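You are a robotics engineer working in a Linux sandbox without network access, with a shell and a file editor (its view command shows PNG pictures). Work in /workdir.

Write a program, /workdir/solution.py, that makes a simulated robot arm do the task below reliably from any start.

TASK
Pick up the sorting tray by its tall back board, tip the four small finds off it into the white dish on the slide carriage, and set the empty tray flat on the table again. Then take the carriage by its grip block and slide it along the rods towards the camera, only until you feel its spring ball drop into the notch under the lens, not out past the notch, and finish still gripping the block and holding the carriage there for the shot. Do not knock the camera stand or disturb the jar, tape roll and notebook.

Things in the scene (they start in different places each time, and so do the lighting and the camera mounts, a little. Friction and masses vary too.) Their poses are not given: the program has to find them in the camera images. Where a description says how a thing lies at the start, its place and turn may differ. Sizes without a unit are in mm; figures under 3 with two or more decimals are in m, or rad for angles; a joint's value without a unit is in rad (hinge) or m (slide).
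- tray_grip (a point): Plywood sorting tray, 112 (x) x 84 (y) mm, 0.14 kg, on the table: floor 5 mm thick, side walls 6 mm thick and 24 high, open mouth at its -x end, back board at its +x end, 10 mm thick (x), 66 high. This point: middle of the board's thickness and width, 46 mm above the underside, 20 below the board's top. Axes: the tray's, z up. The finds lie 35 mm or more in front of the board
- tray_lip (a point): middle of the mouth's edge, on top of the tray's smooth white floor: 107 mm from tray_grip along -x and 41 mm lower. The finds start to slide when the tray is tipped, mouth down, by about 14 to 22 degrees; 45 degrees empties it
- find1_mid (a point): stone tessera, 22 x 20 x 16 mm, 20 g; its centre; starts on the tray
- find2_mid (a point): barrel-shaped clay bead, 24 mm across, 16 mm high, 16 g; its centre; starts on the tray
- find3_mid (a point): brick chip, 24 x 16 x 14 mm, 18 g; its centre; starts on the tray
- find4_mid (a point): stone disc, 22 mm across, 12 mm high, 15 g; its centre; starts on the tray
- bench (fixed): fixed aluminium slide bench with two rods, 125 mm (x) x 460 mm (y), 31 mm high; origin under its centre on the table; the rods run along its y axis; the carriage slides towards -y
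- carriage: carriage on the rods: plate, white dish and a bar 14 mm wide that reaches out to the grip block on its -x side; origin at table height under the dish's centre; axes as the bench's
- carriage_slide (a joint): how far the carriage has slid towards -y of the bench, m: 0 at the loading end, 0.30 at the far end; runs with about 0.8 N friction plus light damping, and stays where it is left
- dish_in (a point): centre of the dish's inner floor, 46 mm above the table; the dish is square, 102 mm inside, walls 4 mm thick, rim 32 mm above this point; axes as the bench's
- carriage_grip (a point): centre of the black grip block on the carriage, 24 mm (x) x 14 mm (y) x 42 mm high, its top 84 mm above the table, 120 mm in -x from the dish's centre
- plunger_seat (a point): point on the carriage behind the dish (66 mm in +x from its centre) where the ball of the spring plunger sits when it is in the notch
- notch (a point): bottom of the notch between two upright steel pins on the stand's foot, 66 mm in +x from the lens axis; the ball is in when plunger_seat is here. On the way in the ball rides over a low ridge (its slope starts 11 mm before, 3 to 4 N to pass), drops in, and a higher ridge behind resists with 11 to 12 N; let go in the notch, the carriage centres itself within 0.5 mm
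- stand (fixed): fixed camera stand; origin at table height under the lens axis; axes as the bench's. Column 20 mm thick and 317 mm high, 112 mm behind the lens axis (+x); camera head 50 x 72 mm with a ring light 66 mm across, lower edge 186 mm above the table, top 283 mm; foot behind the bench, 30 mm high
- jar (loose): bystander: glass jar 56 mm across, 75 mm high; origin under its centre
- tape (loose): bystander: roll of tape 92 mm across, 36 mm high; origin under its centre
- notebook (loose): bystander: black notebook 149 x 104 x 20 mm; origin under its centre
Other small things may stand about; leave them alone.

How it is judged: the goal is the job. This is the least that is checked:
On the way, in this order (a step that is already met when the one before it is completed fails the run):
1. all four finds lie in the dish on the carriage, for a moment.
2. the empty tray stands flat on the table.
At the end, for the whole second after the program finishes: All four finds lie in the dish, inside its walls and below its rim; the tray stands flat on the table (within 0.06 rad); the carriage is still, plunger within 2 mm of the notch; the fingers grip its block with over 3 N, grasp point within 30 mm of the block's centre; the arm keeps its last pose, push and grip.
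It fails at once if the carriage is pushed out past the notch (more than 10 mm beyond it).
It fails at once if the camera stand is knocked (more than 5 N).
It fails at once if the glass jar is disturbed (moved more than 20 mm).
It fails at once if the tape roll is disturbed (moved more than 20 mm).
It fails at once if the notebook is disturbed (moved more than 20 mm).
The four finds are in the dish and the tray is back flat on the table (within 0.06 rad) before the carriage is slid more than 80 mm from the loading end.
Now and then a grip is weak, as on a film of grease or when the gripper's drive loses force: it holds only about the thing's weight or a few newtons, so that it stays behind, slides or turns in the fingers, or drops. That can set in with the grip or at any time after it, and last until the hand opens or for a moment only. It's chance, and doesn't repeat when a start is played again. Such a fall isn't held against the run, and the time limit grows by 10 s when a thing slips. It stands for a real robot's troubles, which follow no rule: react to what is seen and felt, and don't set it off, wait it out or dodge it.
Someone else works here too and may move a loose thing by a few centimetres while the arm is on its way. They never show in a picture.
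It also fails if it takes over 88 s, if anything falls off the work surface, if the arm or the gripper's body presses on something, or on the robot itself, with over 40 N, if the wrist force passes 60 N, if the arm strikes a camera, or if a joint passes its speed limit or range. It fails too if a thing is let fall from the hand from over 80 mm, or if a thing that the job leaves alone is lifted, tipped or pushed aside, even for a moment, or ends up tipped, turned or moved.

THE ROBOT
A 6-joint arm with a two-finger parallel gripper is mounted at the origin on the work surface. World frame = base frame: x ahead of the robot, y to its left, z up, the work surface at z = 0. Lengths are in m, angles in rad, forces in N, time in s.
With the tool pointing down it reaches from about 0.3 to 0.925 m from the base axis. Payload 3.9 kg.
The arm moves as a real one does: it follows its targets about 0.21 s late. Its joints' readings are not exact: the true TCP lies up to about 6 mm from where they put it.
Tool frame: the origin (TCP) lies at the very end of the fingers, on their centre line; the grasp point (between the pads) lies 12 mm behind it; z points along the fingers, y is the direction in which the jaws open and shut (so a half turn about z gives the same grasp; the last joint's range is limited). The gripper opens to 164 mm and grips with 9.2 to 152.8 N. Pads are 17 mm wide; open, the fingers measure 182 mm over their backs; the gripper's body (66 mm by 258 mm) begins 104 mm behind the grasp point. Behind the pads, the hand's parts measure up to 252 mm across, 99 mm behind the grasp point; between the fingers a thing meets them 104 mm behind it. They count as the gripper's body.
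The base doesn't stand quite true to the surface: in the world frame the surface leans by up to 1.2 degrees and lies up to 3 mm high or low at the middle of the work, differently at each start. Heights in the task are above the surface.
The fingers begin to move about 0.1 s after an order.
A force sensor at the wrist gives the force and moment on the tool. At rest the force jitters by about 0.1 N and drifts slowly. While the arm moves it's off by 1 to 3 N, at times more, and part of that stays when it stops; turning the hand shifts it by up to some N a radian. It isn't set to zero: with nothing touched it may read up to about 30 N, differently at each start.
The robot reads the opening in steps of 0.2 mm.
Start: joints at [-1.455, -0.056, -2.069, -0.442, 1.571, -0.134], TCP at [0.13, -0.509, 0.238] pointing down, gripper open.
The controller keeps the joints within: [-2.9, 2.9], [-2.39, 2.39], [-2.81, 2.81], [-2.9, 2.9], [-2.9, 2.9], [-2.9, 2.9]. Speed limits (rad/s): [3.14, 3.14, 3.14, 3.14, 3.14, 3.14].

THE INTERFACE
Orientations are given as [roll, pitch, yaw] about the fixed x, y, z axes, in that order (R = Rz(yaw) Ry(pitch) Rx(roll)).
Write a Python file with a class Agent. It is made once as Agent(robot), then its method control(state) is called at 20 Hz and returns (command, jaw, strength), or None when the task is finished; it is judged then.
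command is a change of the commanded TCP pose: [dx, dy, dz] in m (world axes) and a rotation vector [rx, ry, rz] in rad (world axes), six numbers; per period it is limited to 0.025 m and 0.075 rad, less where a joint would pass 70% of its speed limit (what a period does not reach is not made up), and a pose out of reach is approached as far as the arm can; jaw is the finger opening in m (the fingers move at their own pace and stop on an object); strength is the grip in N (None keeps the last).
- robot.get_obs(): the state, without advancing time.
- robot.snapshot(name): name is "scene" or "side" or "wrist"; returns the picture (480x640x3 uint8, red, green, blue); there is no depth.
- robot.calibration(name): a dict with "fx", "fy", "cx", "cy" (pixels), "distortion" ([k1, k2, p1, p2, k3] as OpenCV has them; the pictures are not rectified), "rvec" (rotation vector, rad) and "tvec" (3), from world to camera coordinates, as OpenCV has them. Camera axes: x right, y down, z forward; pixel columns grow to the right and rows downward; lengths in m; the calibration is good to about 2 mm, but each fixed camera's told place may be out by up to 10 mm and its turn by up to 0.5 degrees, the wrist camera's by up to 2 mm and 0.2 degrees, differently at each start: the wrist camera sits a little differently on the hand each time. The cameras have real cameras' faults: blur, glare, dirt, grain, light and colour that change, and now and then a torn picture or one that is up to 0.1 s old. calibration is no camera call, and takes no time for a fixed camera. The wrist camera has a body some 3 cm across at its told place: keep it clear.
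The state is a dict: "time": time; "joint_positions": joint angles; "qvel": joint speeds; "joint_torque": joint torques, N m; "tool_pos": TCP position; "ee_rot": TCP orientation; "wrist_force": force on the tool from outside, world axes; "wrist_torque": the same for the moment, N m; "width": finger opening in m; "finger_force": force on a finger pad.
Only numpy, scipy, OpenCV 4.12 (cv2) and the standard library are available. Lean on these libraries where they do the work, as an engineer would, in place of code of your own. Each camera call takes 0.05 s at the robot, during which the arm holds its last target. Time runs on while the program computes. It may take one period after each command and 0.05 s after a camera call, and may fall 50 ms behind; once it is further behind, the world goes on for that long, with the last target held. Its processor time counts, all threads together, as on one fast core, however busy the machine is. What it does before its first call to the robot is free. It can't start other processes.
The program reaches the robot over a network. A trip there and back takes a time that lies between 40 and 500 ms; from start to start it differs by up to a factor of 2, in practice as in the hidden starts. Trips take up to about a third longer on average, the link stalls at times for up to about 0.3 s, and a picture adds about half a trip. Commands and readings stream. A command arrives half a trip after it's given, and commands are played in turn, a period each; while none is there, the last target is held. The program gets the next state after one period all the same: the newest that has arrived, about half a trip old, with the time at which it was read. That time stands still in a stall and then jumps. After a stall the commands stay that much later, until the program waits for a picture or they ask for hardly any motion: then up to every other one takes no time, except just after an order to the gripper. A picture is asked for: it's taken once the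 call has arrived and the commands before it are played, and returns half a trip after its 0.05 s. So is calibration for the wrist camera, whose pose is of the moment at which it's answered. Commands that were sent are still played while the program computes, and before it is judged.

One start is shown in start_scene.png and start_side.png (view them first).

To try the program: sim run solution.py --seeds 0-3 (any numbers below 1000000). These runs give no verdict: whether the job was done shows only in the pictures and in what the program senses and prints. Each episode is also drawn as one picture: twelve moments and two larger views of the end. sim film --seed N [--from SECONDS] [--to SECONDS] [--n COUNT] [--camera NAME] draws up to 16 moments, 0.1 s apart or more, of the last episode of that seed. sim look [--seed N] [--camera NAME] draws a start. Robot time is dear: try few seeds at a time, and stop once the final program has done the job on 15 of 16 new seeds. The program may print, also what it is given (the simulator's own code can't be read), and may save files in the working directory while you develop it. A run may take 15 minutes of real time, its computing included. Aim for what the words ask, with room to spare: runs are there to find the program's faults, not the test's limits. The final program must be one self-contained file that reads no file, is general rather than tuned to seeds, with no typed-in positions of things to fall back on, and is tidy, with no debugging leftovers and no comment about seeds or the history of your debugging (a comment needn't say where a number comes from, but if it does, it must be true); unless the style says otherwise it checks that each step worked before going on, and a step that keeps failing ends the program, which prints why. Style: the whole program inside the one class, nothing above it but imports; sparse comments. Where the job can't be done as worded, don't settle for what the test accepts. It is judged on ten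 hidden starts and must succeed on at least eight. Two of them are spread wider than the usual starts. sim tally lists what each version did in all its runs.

View /workdir/start_scene.png

View /workdir/start_side.png

```bash
cd /workdir; ls -la; sim --help; sim run --help; sim film --help; sim look --help; nproc; python3 -V
```

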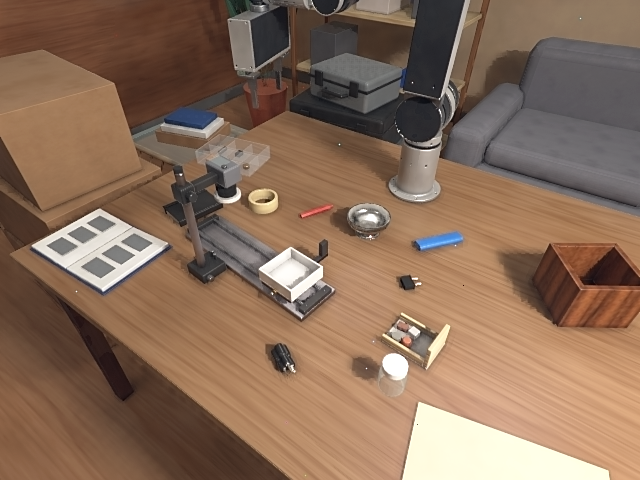

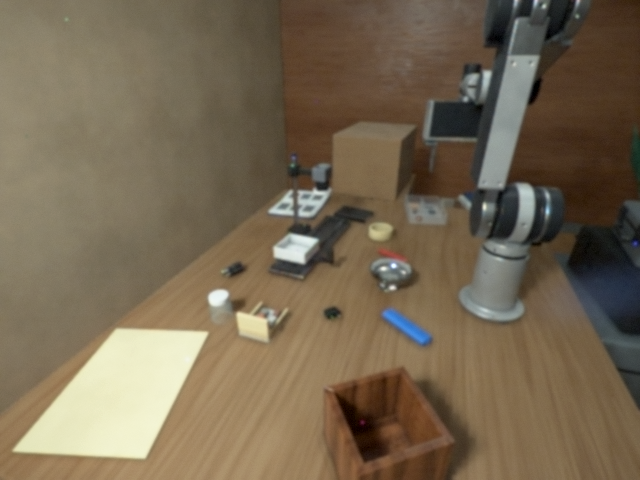

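```text
total 772
drwxr-xr-x  3 agent agent   4096 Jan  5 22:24 .
drwxr-xr-x 23 root  root    4096 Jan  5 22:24 ..
drwxr-xr-x  2 agent agent   4096 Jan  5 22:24 pics
-rw-r--r--  1 agent agent 400038 Jan  1  1970 start_scene.png
-rw-r--r--  1 agent agent 373290 Jan  1  1970 start_side.png
usage: sim [-h] {run,look,film,tally} ...

positional arguments:
  {run,look,film,tally}

options:
  -h, --help            show this help message and exit
usage: sim run [-h] [--seeds SEEDS] [--film] program

positional arguments:
  program

options:
  -h, --help     show this help message and exit
  --seeds SEEDS
  --film
usage: sim film [-h] [--seed SEED] [--from START] [--to STOP] [--n N]
                [--camera CAMERA]

options:
  -h, --help       show this help message and exit
  --seed SEED
  --from START
  --to STOP
  --n N
  --camera CAMERA
usage: sim look [-h] [--seed SEED] [--camera CAMERA]

options:
  -h, --help       show this help message and exit
  --seed SEED
  --camera CAMERA
4
Python 3.13.15
```

```bash
cd /workdir; for s in 0 1 2 3 4 5; do sim look --seed $s; done; sim look --seed 0 --camera wrist; ls pics; sim tally
```

```text
picture: /workdir/pics/look_1.png
picture: /workdir/pics/look_2.png
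picture: /workdir/pics/look_3.png
picture: /workdir/pics/look_4.png
picture: /workdir/pics/look_5.png
picture: /workdir/pics/look_6.png
picture: /workdir/pics/look_7.png
look_1.png
look_2.png
look_3.png
look_4.png
look_5.png
look_6.png
look_7.png
no runs yet
```

```bash
cd /workdir; python3 -c "
import cv2,numpy as np
I=[cv2.imread(f'pics/look_{i}.png') for i in range(1,8)]
print([i.shape for i in I])
cv2.imwrite('m.png',np.vstack([np.hstack(I[:3]),np.hstack(I[3:6])]))"
```

View /workdir/m.png

View /workdir/pics/look_7.png

```text
[(480, 640, 3), (480, 640, 3), (480, 640, 3), (480, 640, 3), (480, 640, 3), (480, 640, 3), (480, 640, 3)]
```

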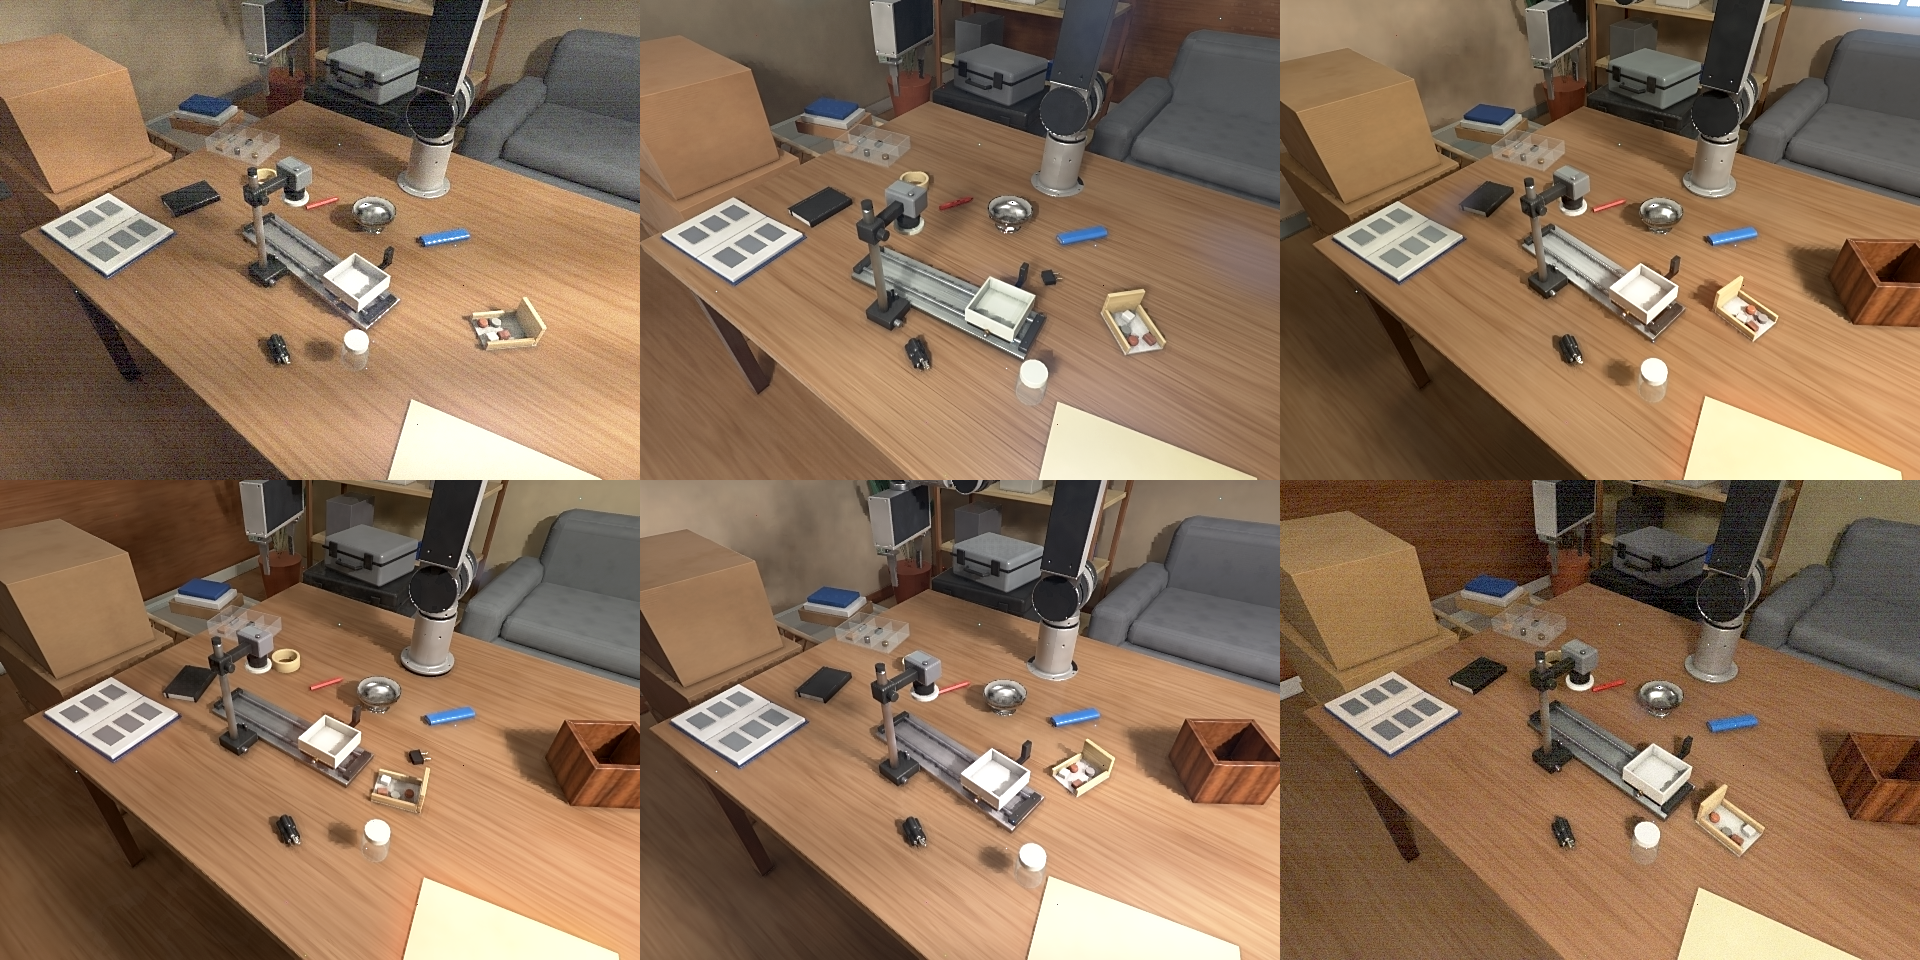

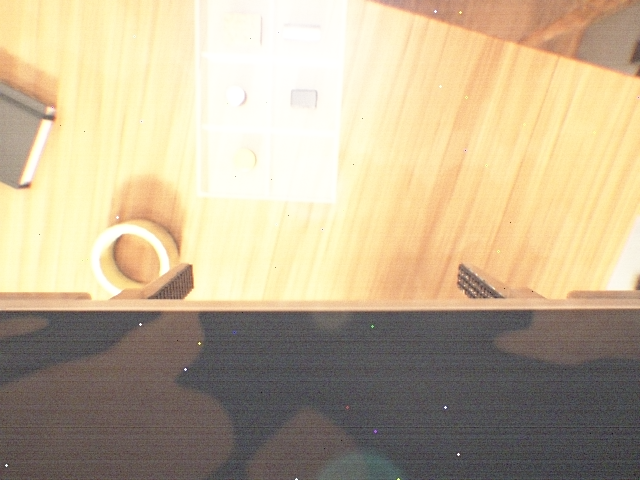

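```bash
cd /workdir; mkdir -p d; cat > p0.py <<'E'
import numpy as np, cv2, pickle, time, os
from scipy.spatial.transform import Rotation as R
class Agent:
    def __init__(s, robot):
        s.r=robot
        np.set_printoptions(precision=4,suppress=True)
        st=robot.get_obs(); print(st)
        for n in ['scene','side','wrist']:
            c=robot.calibration(n); print(n,c)
            Rm=R.from_rotvec(c['rvec']).as_matrix(); C=-Rm.T@np.array(c['tvec']); print(C,Rm.T)
        Rt=R.from_euler('xyz',st['ee_rot']).as_matrix()
        print(Rt, Rt.T@(C-st['tool_pos']), Rt.T@Rm.T)
        print(robot.get_obs()['time'])
    def control(s,st):
        print(st['time'])
        return None
E
sim run p0.py --seeds 0
```

```text
seed 0: ran (1.37 s)
  peaks (forces smoothed over 0.04 s; joint_speed as a share of its limit): {'wrist_N': 0.03, 'joint_speed': 0.0}
  printed:
    {'time': 0.0, 'joint_positions': array([-1.4552, -0.056 , -2.0695, -0.4414,  1.5708, -0.1342]), 'qvel': array([ 0.0011, -0.0005, -0.0033, -0.0013, -0.0018, -0.    ]), 'joint_torque': array([ -0.1059, -26.2948,  29.643 ,  -7.8151,   0.0067,   0.0037]), 'tool_pos': array([ 0.1297, -0.5083,  0.2379]), 'ee_rot': array([-3.1414,  0.0014, -1.321 ]), 'wrist_force': array([  5.7153,  11.0276, -18.474 ]), 'wrist_torque': array([ 0.3752, -0.016 ,  0.1077]), 'finger_force': 0.0, 'width': 0.164138}
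    scene {'fx': 413.4, 'fy': 413.4, 'cx': 314.8, 'cy': 247.5, 'distortion': array([0.05, 0.  , 0.  , 0.  , 0.  ]), 'rvec': array([ 1.1074,  2.3396, -1.0073]), 'tvec': array([ 0.3494, -0.2013,  1.379 ])}
    [1.1231 0.4352 0.7832] [[-0.6269  0.5206 -0.5796]
     [ 0.7788  0.438  -0.449 ]
     [ 0.0202 -0.7329 -0.68  ]]
    side {'fx': 350.32, 'fy': 350.32, 'cx': 325.26, 'cy': 249.58, 'distortion': array([0., 0., 0., 0., 0.]), 'rvec': array([ 0.4291, -2.5277,  1.5329]), 'tvec': array([0.4825, 0.1635, 0.9855])}
    [0.2109 0.9124 0.5947] [[-0.9471 -0.1627  0.2768]
     [-0.3206  0.4354 -0.8412]
     [ 0.0164 -0.8854 -0.4646]]
    wrist {'fx': 391.39, 'fy': 390.83, 'cx': 319.61, 'cy': 235.37, 'distortion': array([-0.0549,  0.062 ,  0.0002, -0.    , -0.021 ]), 'rvec': array([-0.3848,  3.0725,  0.3363]), 'tvec': array([0.002 , 0.4834, 0.5914])}
    [ 0.1498 -0.5809  0.4729] [[-0.9691 -0.2408 -0.0532]
     [-0.2466  0.9462  0.2097]
     [-0.0002  0.2163 -0.9763]]
    [[ 0.2472 -0.969  -0.0002]
     [-0.969  -0.2472  0.0014]
     [-0.0014 -0.0002 -1.    ]] [ 0.075  -0.0015 -0.2351] [[-0.0006 -0.9766 -0.215 ]
     [ 1.     -0.0006 -0.0001]
     [ 0.     -0.215   0.9766]]
    0.0417
    0.0417
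1 run
```

```bash
cd /workdir; python3 -c "
import cv2,numpy as np
from scipy.spatial.transform import Rotation as R
I=[cv2.resize(cv2.imread(f'pics/look_{i}.png')[140:400,200:560],None,fx=2.7,fy=2.7,interpolation=cv2.INTER_CUBIC) for i in (1,2,4,6)]
cv2.imwrite('m.png',np.vstack([np.hstack(I[:2]),np.hstack(I[2:])]))
Rm=R.from_rotvec([ 1.1074,  2.3396, -1.0073]).as_matrix();C=np.array([1.1231,0.4352,0.7832])
def bp(u,v,z):
  d=Rm.T@[(u-314.8)/413.4,(v-247.5)/413.4,1];return (C+d*(z-C[2])/d[2]).round(3)
print(bp(357,275,.078),bp(505,330,.01),bp(296,200,.19),bp(388,250,.084),bp(356,341,.075),bp(372,215,.04),bp(445,238,.01),bp(600,290,.05))
"
```

View /workdir/m.png

```text
[0.532 0.105 0.078] [0.4   0.432 0.01 ] [ 0.516 -0.096  0.19 ] [0.417 0.118 0.084] [0.683 0.207 0.075] [ 0.275 -0.015  0.04 ] [0.194 0.184 0.01 ] [0.175 0.567 0.05 ]
```

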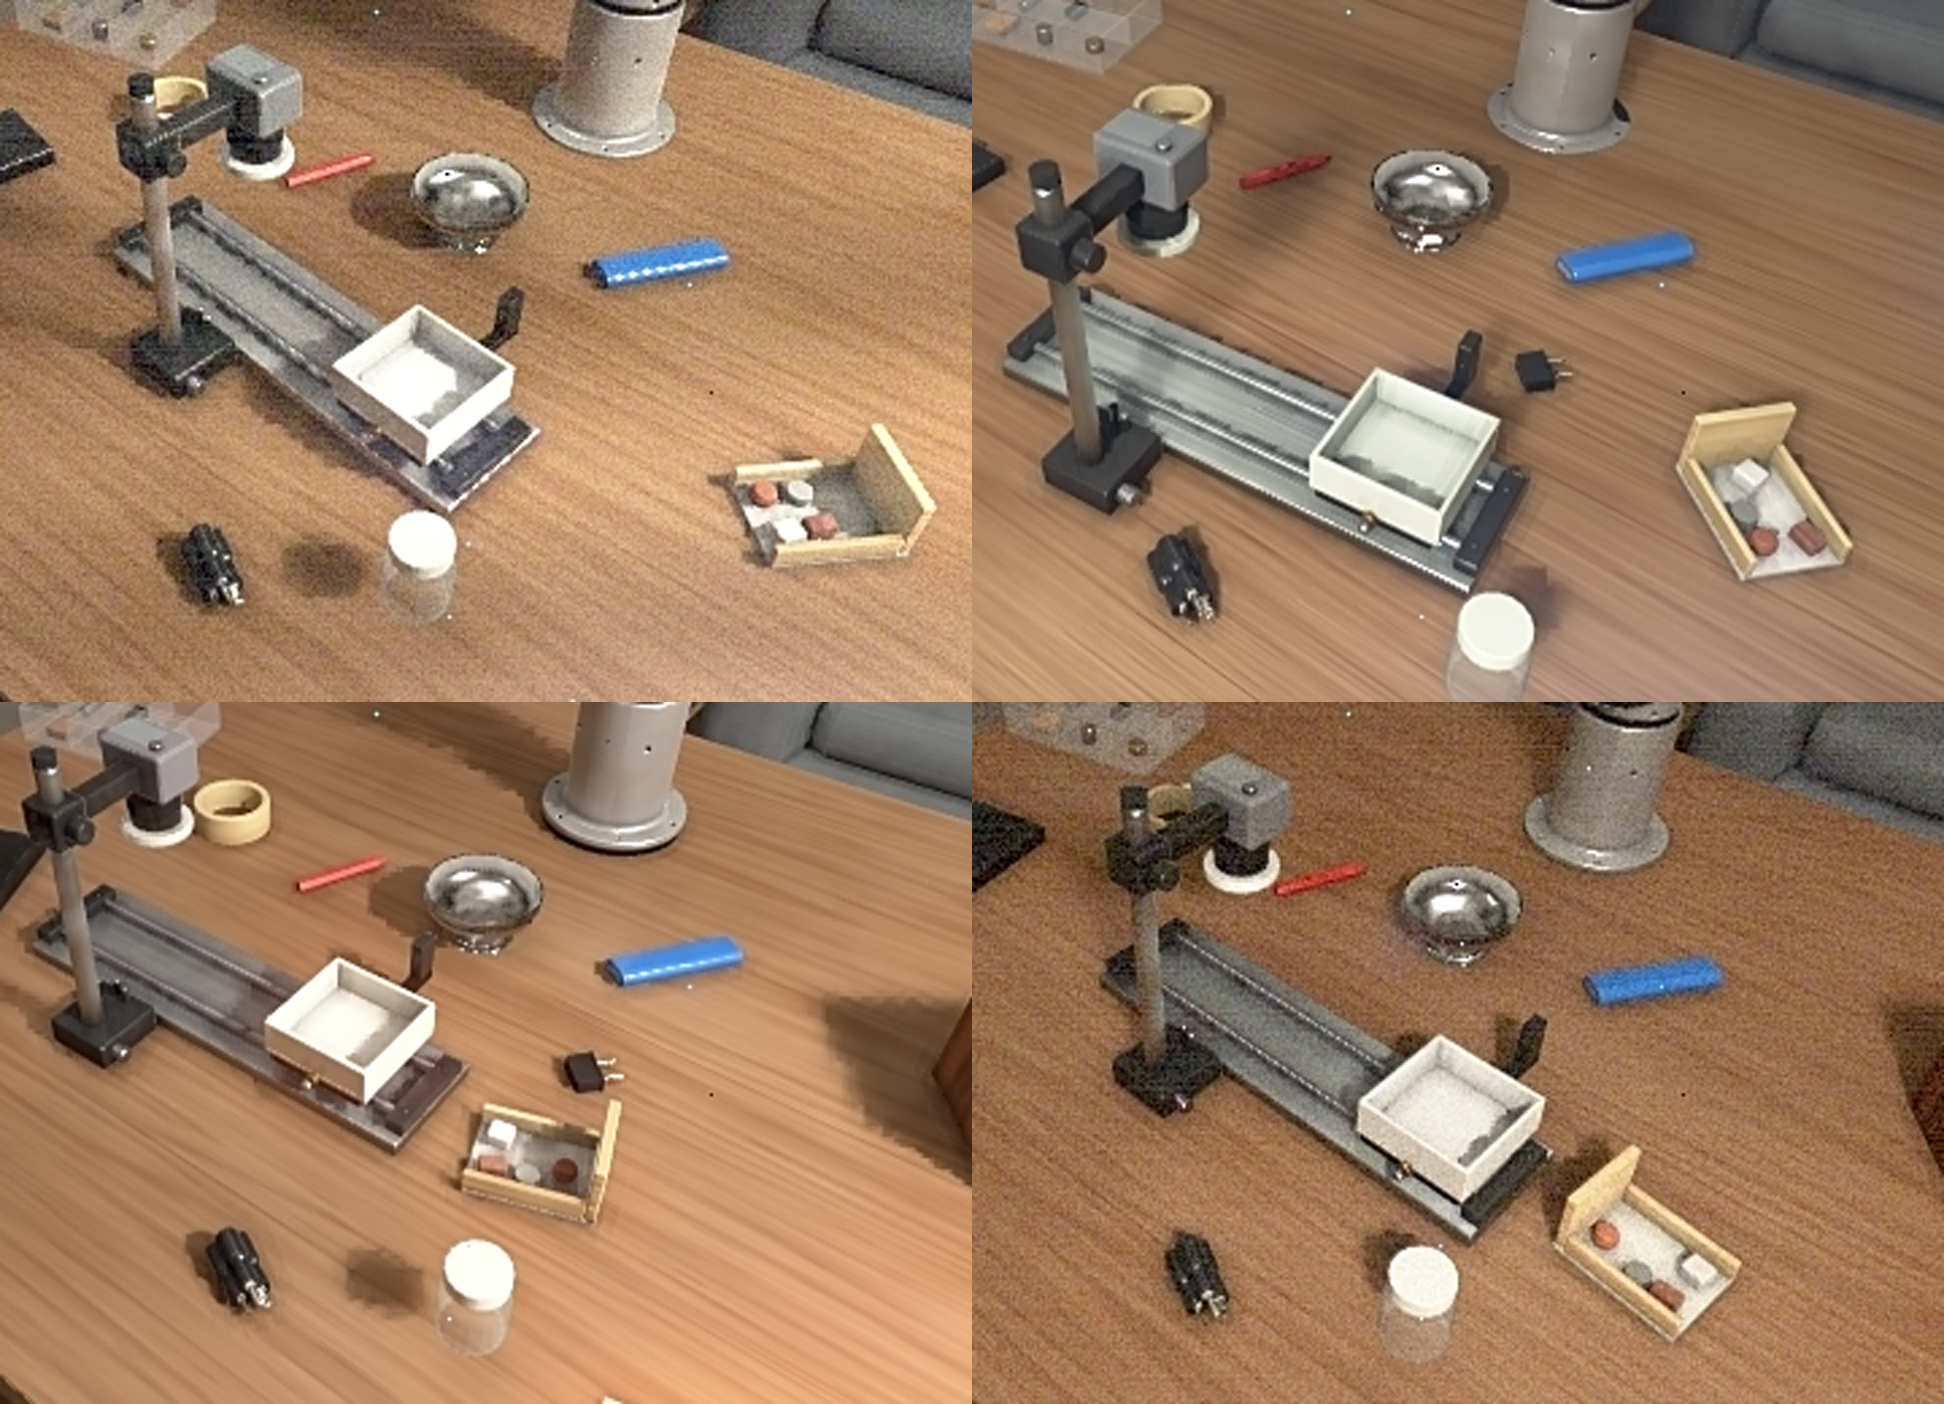

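```bash
cd /workdir; cat > p1.py <<'E'
import numpy as np, cv2, pickle, time, os
from scipy.spatial.transform import Rotation as R
class Agent:
    def __init__(s, robot):
        s.r=robot; s.st=robot.get_obs(); s.p=np.array(s.st['tool_pos']); s.R=R.from_euler('xyz',s.st['ee_rot']); s.g=s.run(); s.log=[]; s.pics=[]
    def control(s,st):
        s.st=st; s.log.append((st,s.p.copy(),s.R.as_rotvec()))
        return next(s.g,None)
    def move(s,p,yaw,tilt=0,T=2):
        R1=R.from_euler('xyz',[np.pi,tilt,yaw]); p0=s.p.copy(); w=(R1*s.R.inv()).as_rotvec(); n=int(T*20); a=0
        for i in range(1,n+1):
            u=i/n; b=u*u*(3-2*u); d=(np.array(p)-p0)*(b-a); r=w*(b-a); a=b
            s.p=s.p+d; s.R=R.from_rotvec(r)*s.R
            yield np.r_[d,r],0.164,40
        for i in range(14): yield np.zeros(6),0.164,40
    def snap(s,n):
        t0=s.r.get_obs()['time']; im=s.r.snapshot(n); t1=s.r.get_obs()['time']; c=s.r.calibration(n); st=s.r.get_obs()
        print(n,t0,t1,st['time'],np.round(st['tool_pos']-s.p,4)); s.pics.append((n,im,c,st))
    def run(s):
        s.snap('scene'); s.snap('side')
        yield from s.move([.3,-.3,.34],-.7,T=1.5)
        yield from s.move([.36,-.0,.25],0,-.3); s.snap('wrist')
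        yield from s.move([.44,.13,.22],0,T=1); s.snap('wrist')
        yield from s.move([.43,.35,.22],0,T=1.5); s.snap('wrist'); s.snap('scene')
        yield from s.move([.5,.33,.16],1.2,.15,T=1.5); s.snap('wrist')
        pickle.dump((s.pics,s.log),open('d/p1_%d.pkl'%int(abs(s.log[0][0]['wrist_force'][0])*1000),'wb'))
E
sim run p1.py --seeds 0-3; ls -tr d; python3 -c "
import cv2,numpy as np,pickle,glob
from scipy.spatial.transform import Rotation as R
np.set_printoptions(precision=4,suppress=True)
rows=[]
for f in sorted(glob.glob('d/p1*')):
  P,L=pickle.load(open(f,'rb')); rows.append(np.hstack([p[1][:320,:,::-1] for p in P if p[0]=='wrist']))
  for n,im,c,st in P:
    if n=='wrist':
      Rm=R.from_rotvec(c['rvec']).as_matrix(); C=-Rm.T@np.array(c['tvec']);Rt=R.from_euler('xyz',st['ee_rot']).as_matrix();print(Rt.T@(C-st['tool_pos']), R.from_matrix(Rt.T@Rm.T).as_rotvec(),st['joint_positions'],st['wrist_force'])
cv2.imwrite('m.png',np.vstack(rows))"
```

View /workdir/m.png

```text
seed 0: ran (13.75 s)
  peaks (forces smoothed over 0.04 s; joint_speed as a share of its limit): {'wrist_N': 1.68, 'joint_speed': 0.38}
  printed:
    scene 0.0 0.125 0.125 [ 0.  0. -0.]
    side 0.125 0.2833 0.2833 [ 0.  0. -0.]
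    wrist 5.1833 5.3333 5.4167 [ 0.0001 -0.0004  0.0006]
    wrist 7.1167 7.275 7.35 [ 0.0001 -0.0005  0.0006]
    wrist 9.55 9.75 9.825 [ 0.0001 -0.0004  0.0007]
    scene 9.825 9.9833 9.9833 [ 0.0001 -0.0004  0.0007]
    wrist 12.1833 12.35 12.4167 [ 0.     -0.0004  0.0006]
seed 1: ran (13.27 s)
  peaks (forces smoothed over 0.04 s; joint_speed as a share of its limit): {'wrist_N': 1.67, 'joint_speed': 0.38}
  printed:
    scene 0.0 0.0917 0.0917 [-0. -0.  0.]
    side 0.0917 0.2083 0.2083 [-0. -0.  0.]
    wrist 5.1083 5.225 5.2667 [ 0.0001 -0.0004  0.0005]
    wrist 6.9667 7.0833 7.125 [ 0.0001 -0.0005  0.0005]
    wrist 9.325 9.4417 9.4833 [ 0.0001 -0.0004  0.0005]
    scene 9.4833 9.5917 9.5917 [ 0.0001 -0.0004  0.0005]
    wrist 11.7917 11.9083 11.95 [ 0.     -0.0004  0.0005]
seed 2: ran (13.46 s)
  peaks (forces smoothed over 0.04 s; joint_speed as a share of its limit): {'wrist_N': 1.66, 'joint_speed': 0.38}
  printed:
    scene 0.0 0.1083 0.1083 [-0. -0.  0.]
    side 0.1083 0.2333 0.2333 [ 0.     -0.      0.0001]
    wrist 5.1333 5.2667 5.325 [ 0.     -0.0002  0.0002]
    wrist 7.025 7.1583 7.2167 [ 0.     -0.0002  0.0002]
    wrist 9.4167 9.5583 9.6083 [ 0.0001 -0.0001  0.0002]
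    scene 9.6083 9.7417 9.7417 [ 0.0001 -0.0001  0.0002]
    wrist 11.9417 12.075 12.1333 [-0.     -0.0002  0.0002]
seed 3: ran (13.77 s)
  peaks (forces smoothed over 0.04 s; joint_speed as a share of its limit): {'wrist_N': 1.66, 'joint_speed': 0.38}
  printed:
    scene 0.0 0.125 0.125 [-0. -0.  0.]
    side 0.125 0.275 0.275 [-0.     -0.      0.0001]
    wrist 5.175 5.3333 5.4 [ 0.     -0.0002  0.0002]
    wrist 7.1 7.2583 7.4083 [ 0.     -0.0002  0.0002]
    wrist 9.6083 9.775 9.8417 [ 0.0001 -0.0001  0.0002]
    scene 9.8417 10.0 10.0 [ 0.0001 -0.0001  0.0002]
    wrist 12.2 12.3583 12.4333 [-0.     -0.0002  0.0002]
seed 0 drawn, picture: /workdir/pics/film_5_0.png
seed 1 drawn, picture: /workdir/pics/film_5_1.png
seed 2 drawn, picture: /workdir/pics/film_5_2.png
seed 3 drawn, picture: /workdir/pics/film_5_3.png
4 run
p1_5195.pkl
p1_5715.pkl
p1_426.pkl
p1_1654.pkl
[ 0.075  -0.0015 -0.2351] [-0.1701 -0.1702  1.5647] [-0.2651 -0.7706 -2.6232 -0.5731  1.6484 -0.2536] [ 1.8328 -7.4319 -3.9191]
[ 0.075  -0.0015 -0.2351] [-0.1701 -0.1702  1.5647] [ 0.1328 -0.2052 -2.2493 -0.4746  1.5704  0.1329] [ 2.6717 -7.4397 -4.5721]
[ 0.075  -0.0015 -0.2351] [-0.1701 -0.1702  1.5647] [ 0.5558  0.0352 -2.0362 -0.5017  1.5702  0.5559] [ 2.5136 -7.5395 -4.6572]
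[ 0.075  -0.0015 -0.2351] [-0.1701 -0.1702  1.5647] [ 0.5134  0.2698 -1.8753 -0.4589  1.4765 -0.6811] [ 0.273  -6.0329 -5.0678]
[ 0.075  -0.0015 -0.2351] [-0.17   -0.1702  1.5647] [-0.2641 -0.77   -2.6236 -0.5736  1.6481 -0.2527] [ -0.5044  -3.2235 -15.6172]
[ 0.075  -0.0015 -0.2351] [-0.17   -0.1702  1.5647] [ 0.1333 -0.2044 -2.2494 -0.4748  1.5706  0.1334] [ -0.5488  -3.0942 -15.8373]
[ 0.075  -0.0015 -0.2351] [-0.1701 -0.1702  1.5647] [ 0.5561  0.0361 -2.036  -0.502   1.5706  0.5561] [ -0.6843  -3.2054 -15.815 ]
[ 0.075  -0.0015 -0.2351] [-0.1701 -0.1702  1.5647] [ 0.5139  0.2707 -1.8748 -0.4587  1.4763 -0.6805] [ -1.4125  -2.948  -15.9599]
[ 0.075  -0.0015 -0.2351] [-0.1701 -0.1702  1.5647] [-0.2641 -0.77   -2.6236 -0.5736  1.6481 -0.2527] [ 4.2298 -0.0029  0.034 ]
[ 0.075  -0.0015 -0.2351] [-0.17   -0.1701  1.5647] [ 0.1333 -0.2043 -2.2493 -0.4748  1.5706  0.1334] [ 4.068  -0.1883  0.0429]
[ 0.075  -0.0015 -0.2351] [-0.1701 -0.1702  1.5647] [ 0.5561  0.0361 -2.036  -0.5019  1.5706  0.5561] [ 4.138  -0.1624  0.1567]
[ 0.075  -0.0015 -0.2351] [-0.1701 -0.1702  1.5647] [ 0.5139  0.2707 -1.8748 -0.4587  1.4763 -0.6805] [ 3.9702 -0.7246  0.0669]
[ 0.075  -0.0015 -0.2351] [-0.1701 -0.1702  1.5647] [-0.2651 -0.7709 -2.6231 -0.5729  1.6485 -0.2537] [  1.9217   9.0919 -19.6168]
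[ 0.075  -0.0015 -0.2351] [-0.1701 -0.1702  1.5647] [ 0.1329 -0.2054 -2.2493 -0.4745  1.5704  0.1329] [  1.6655   9.3301 -18.4954]
[ 0.075  -0.0015 -0.2351] [-0.1701 -0.1702  1.5647] [ 0.5559  0.035  -2.0361 -0.5017  1.57    0.556 ] [  1.845    8.9228 -18.5071]
[ 0.075  -0.0015 -0.2351] [-0.17   -0.1702  1.5647] [ 0.5134  0.2695 -1.8754 -0.4589  1.4766 -0.6812] [  2.442    5.202  -18.2468]
```

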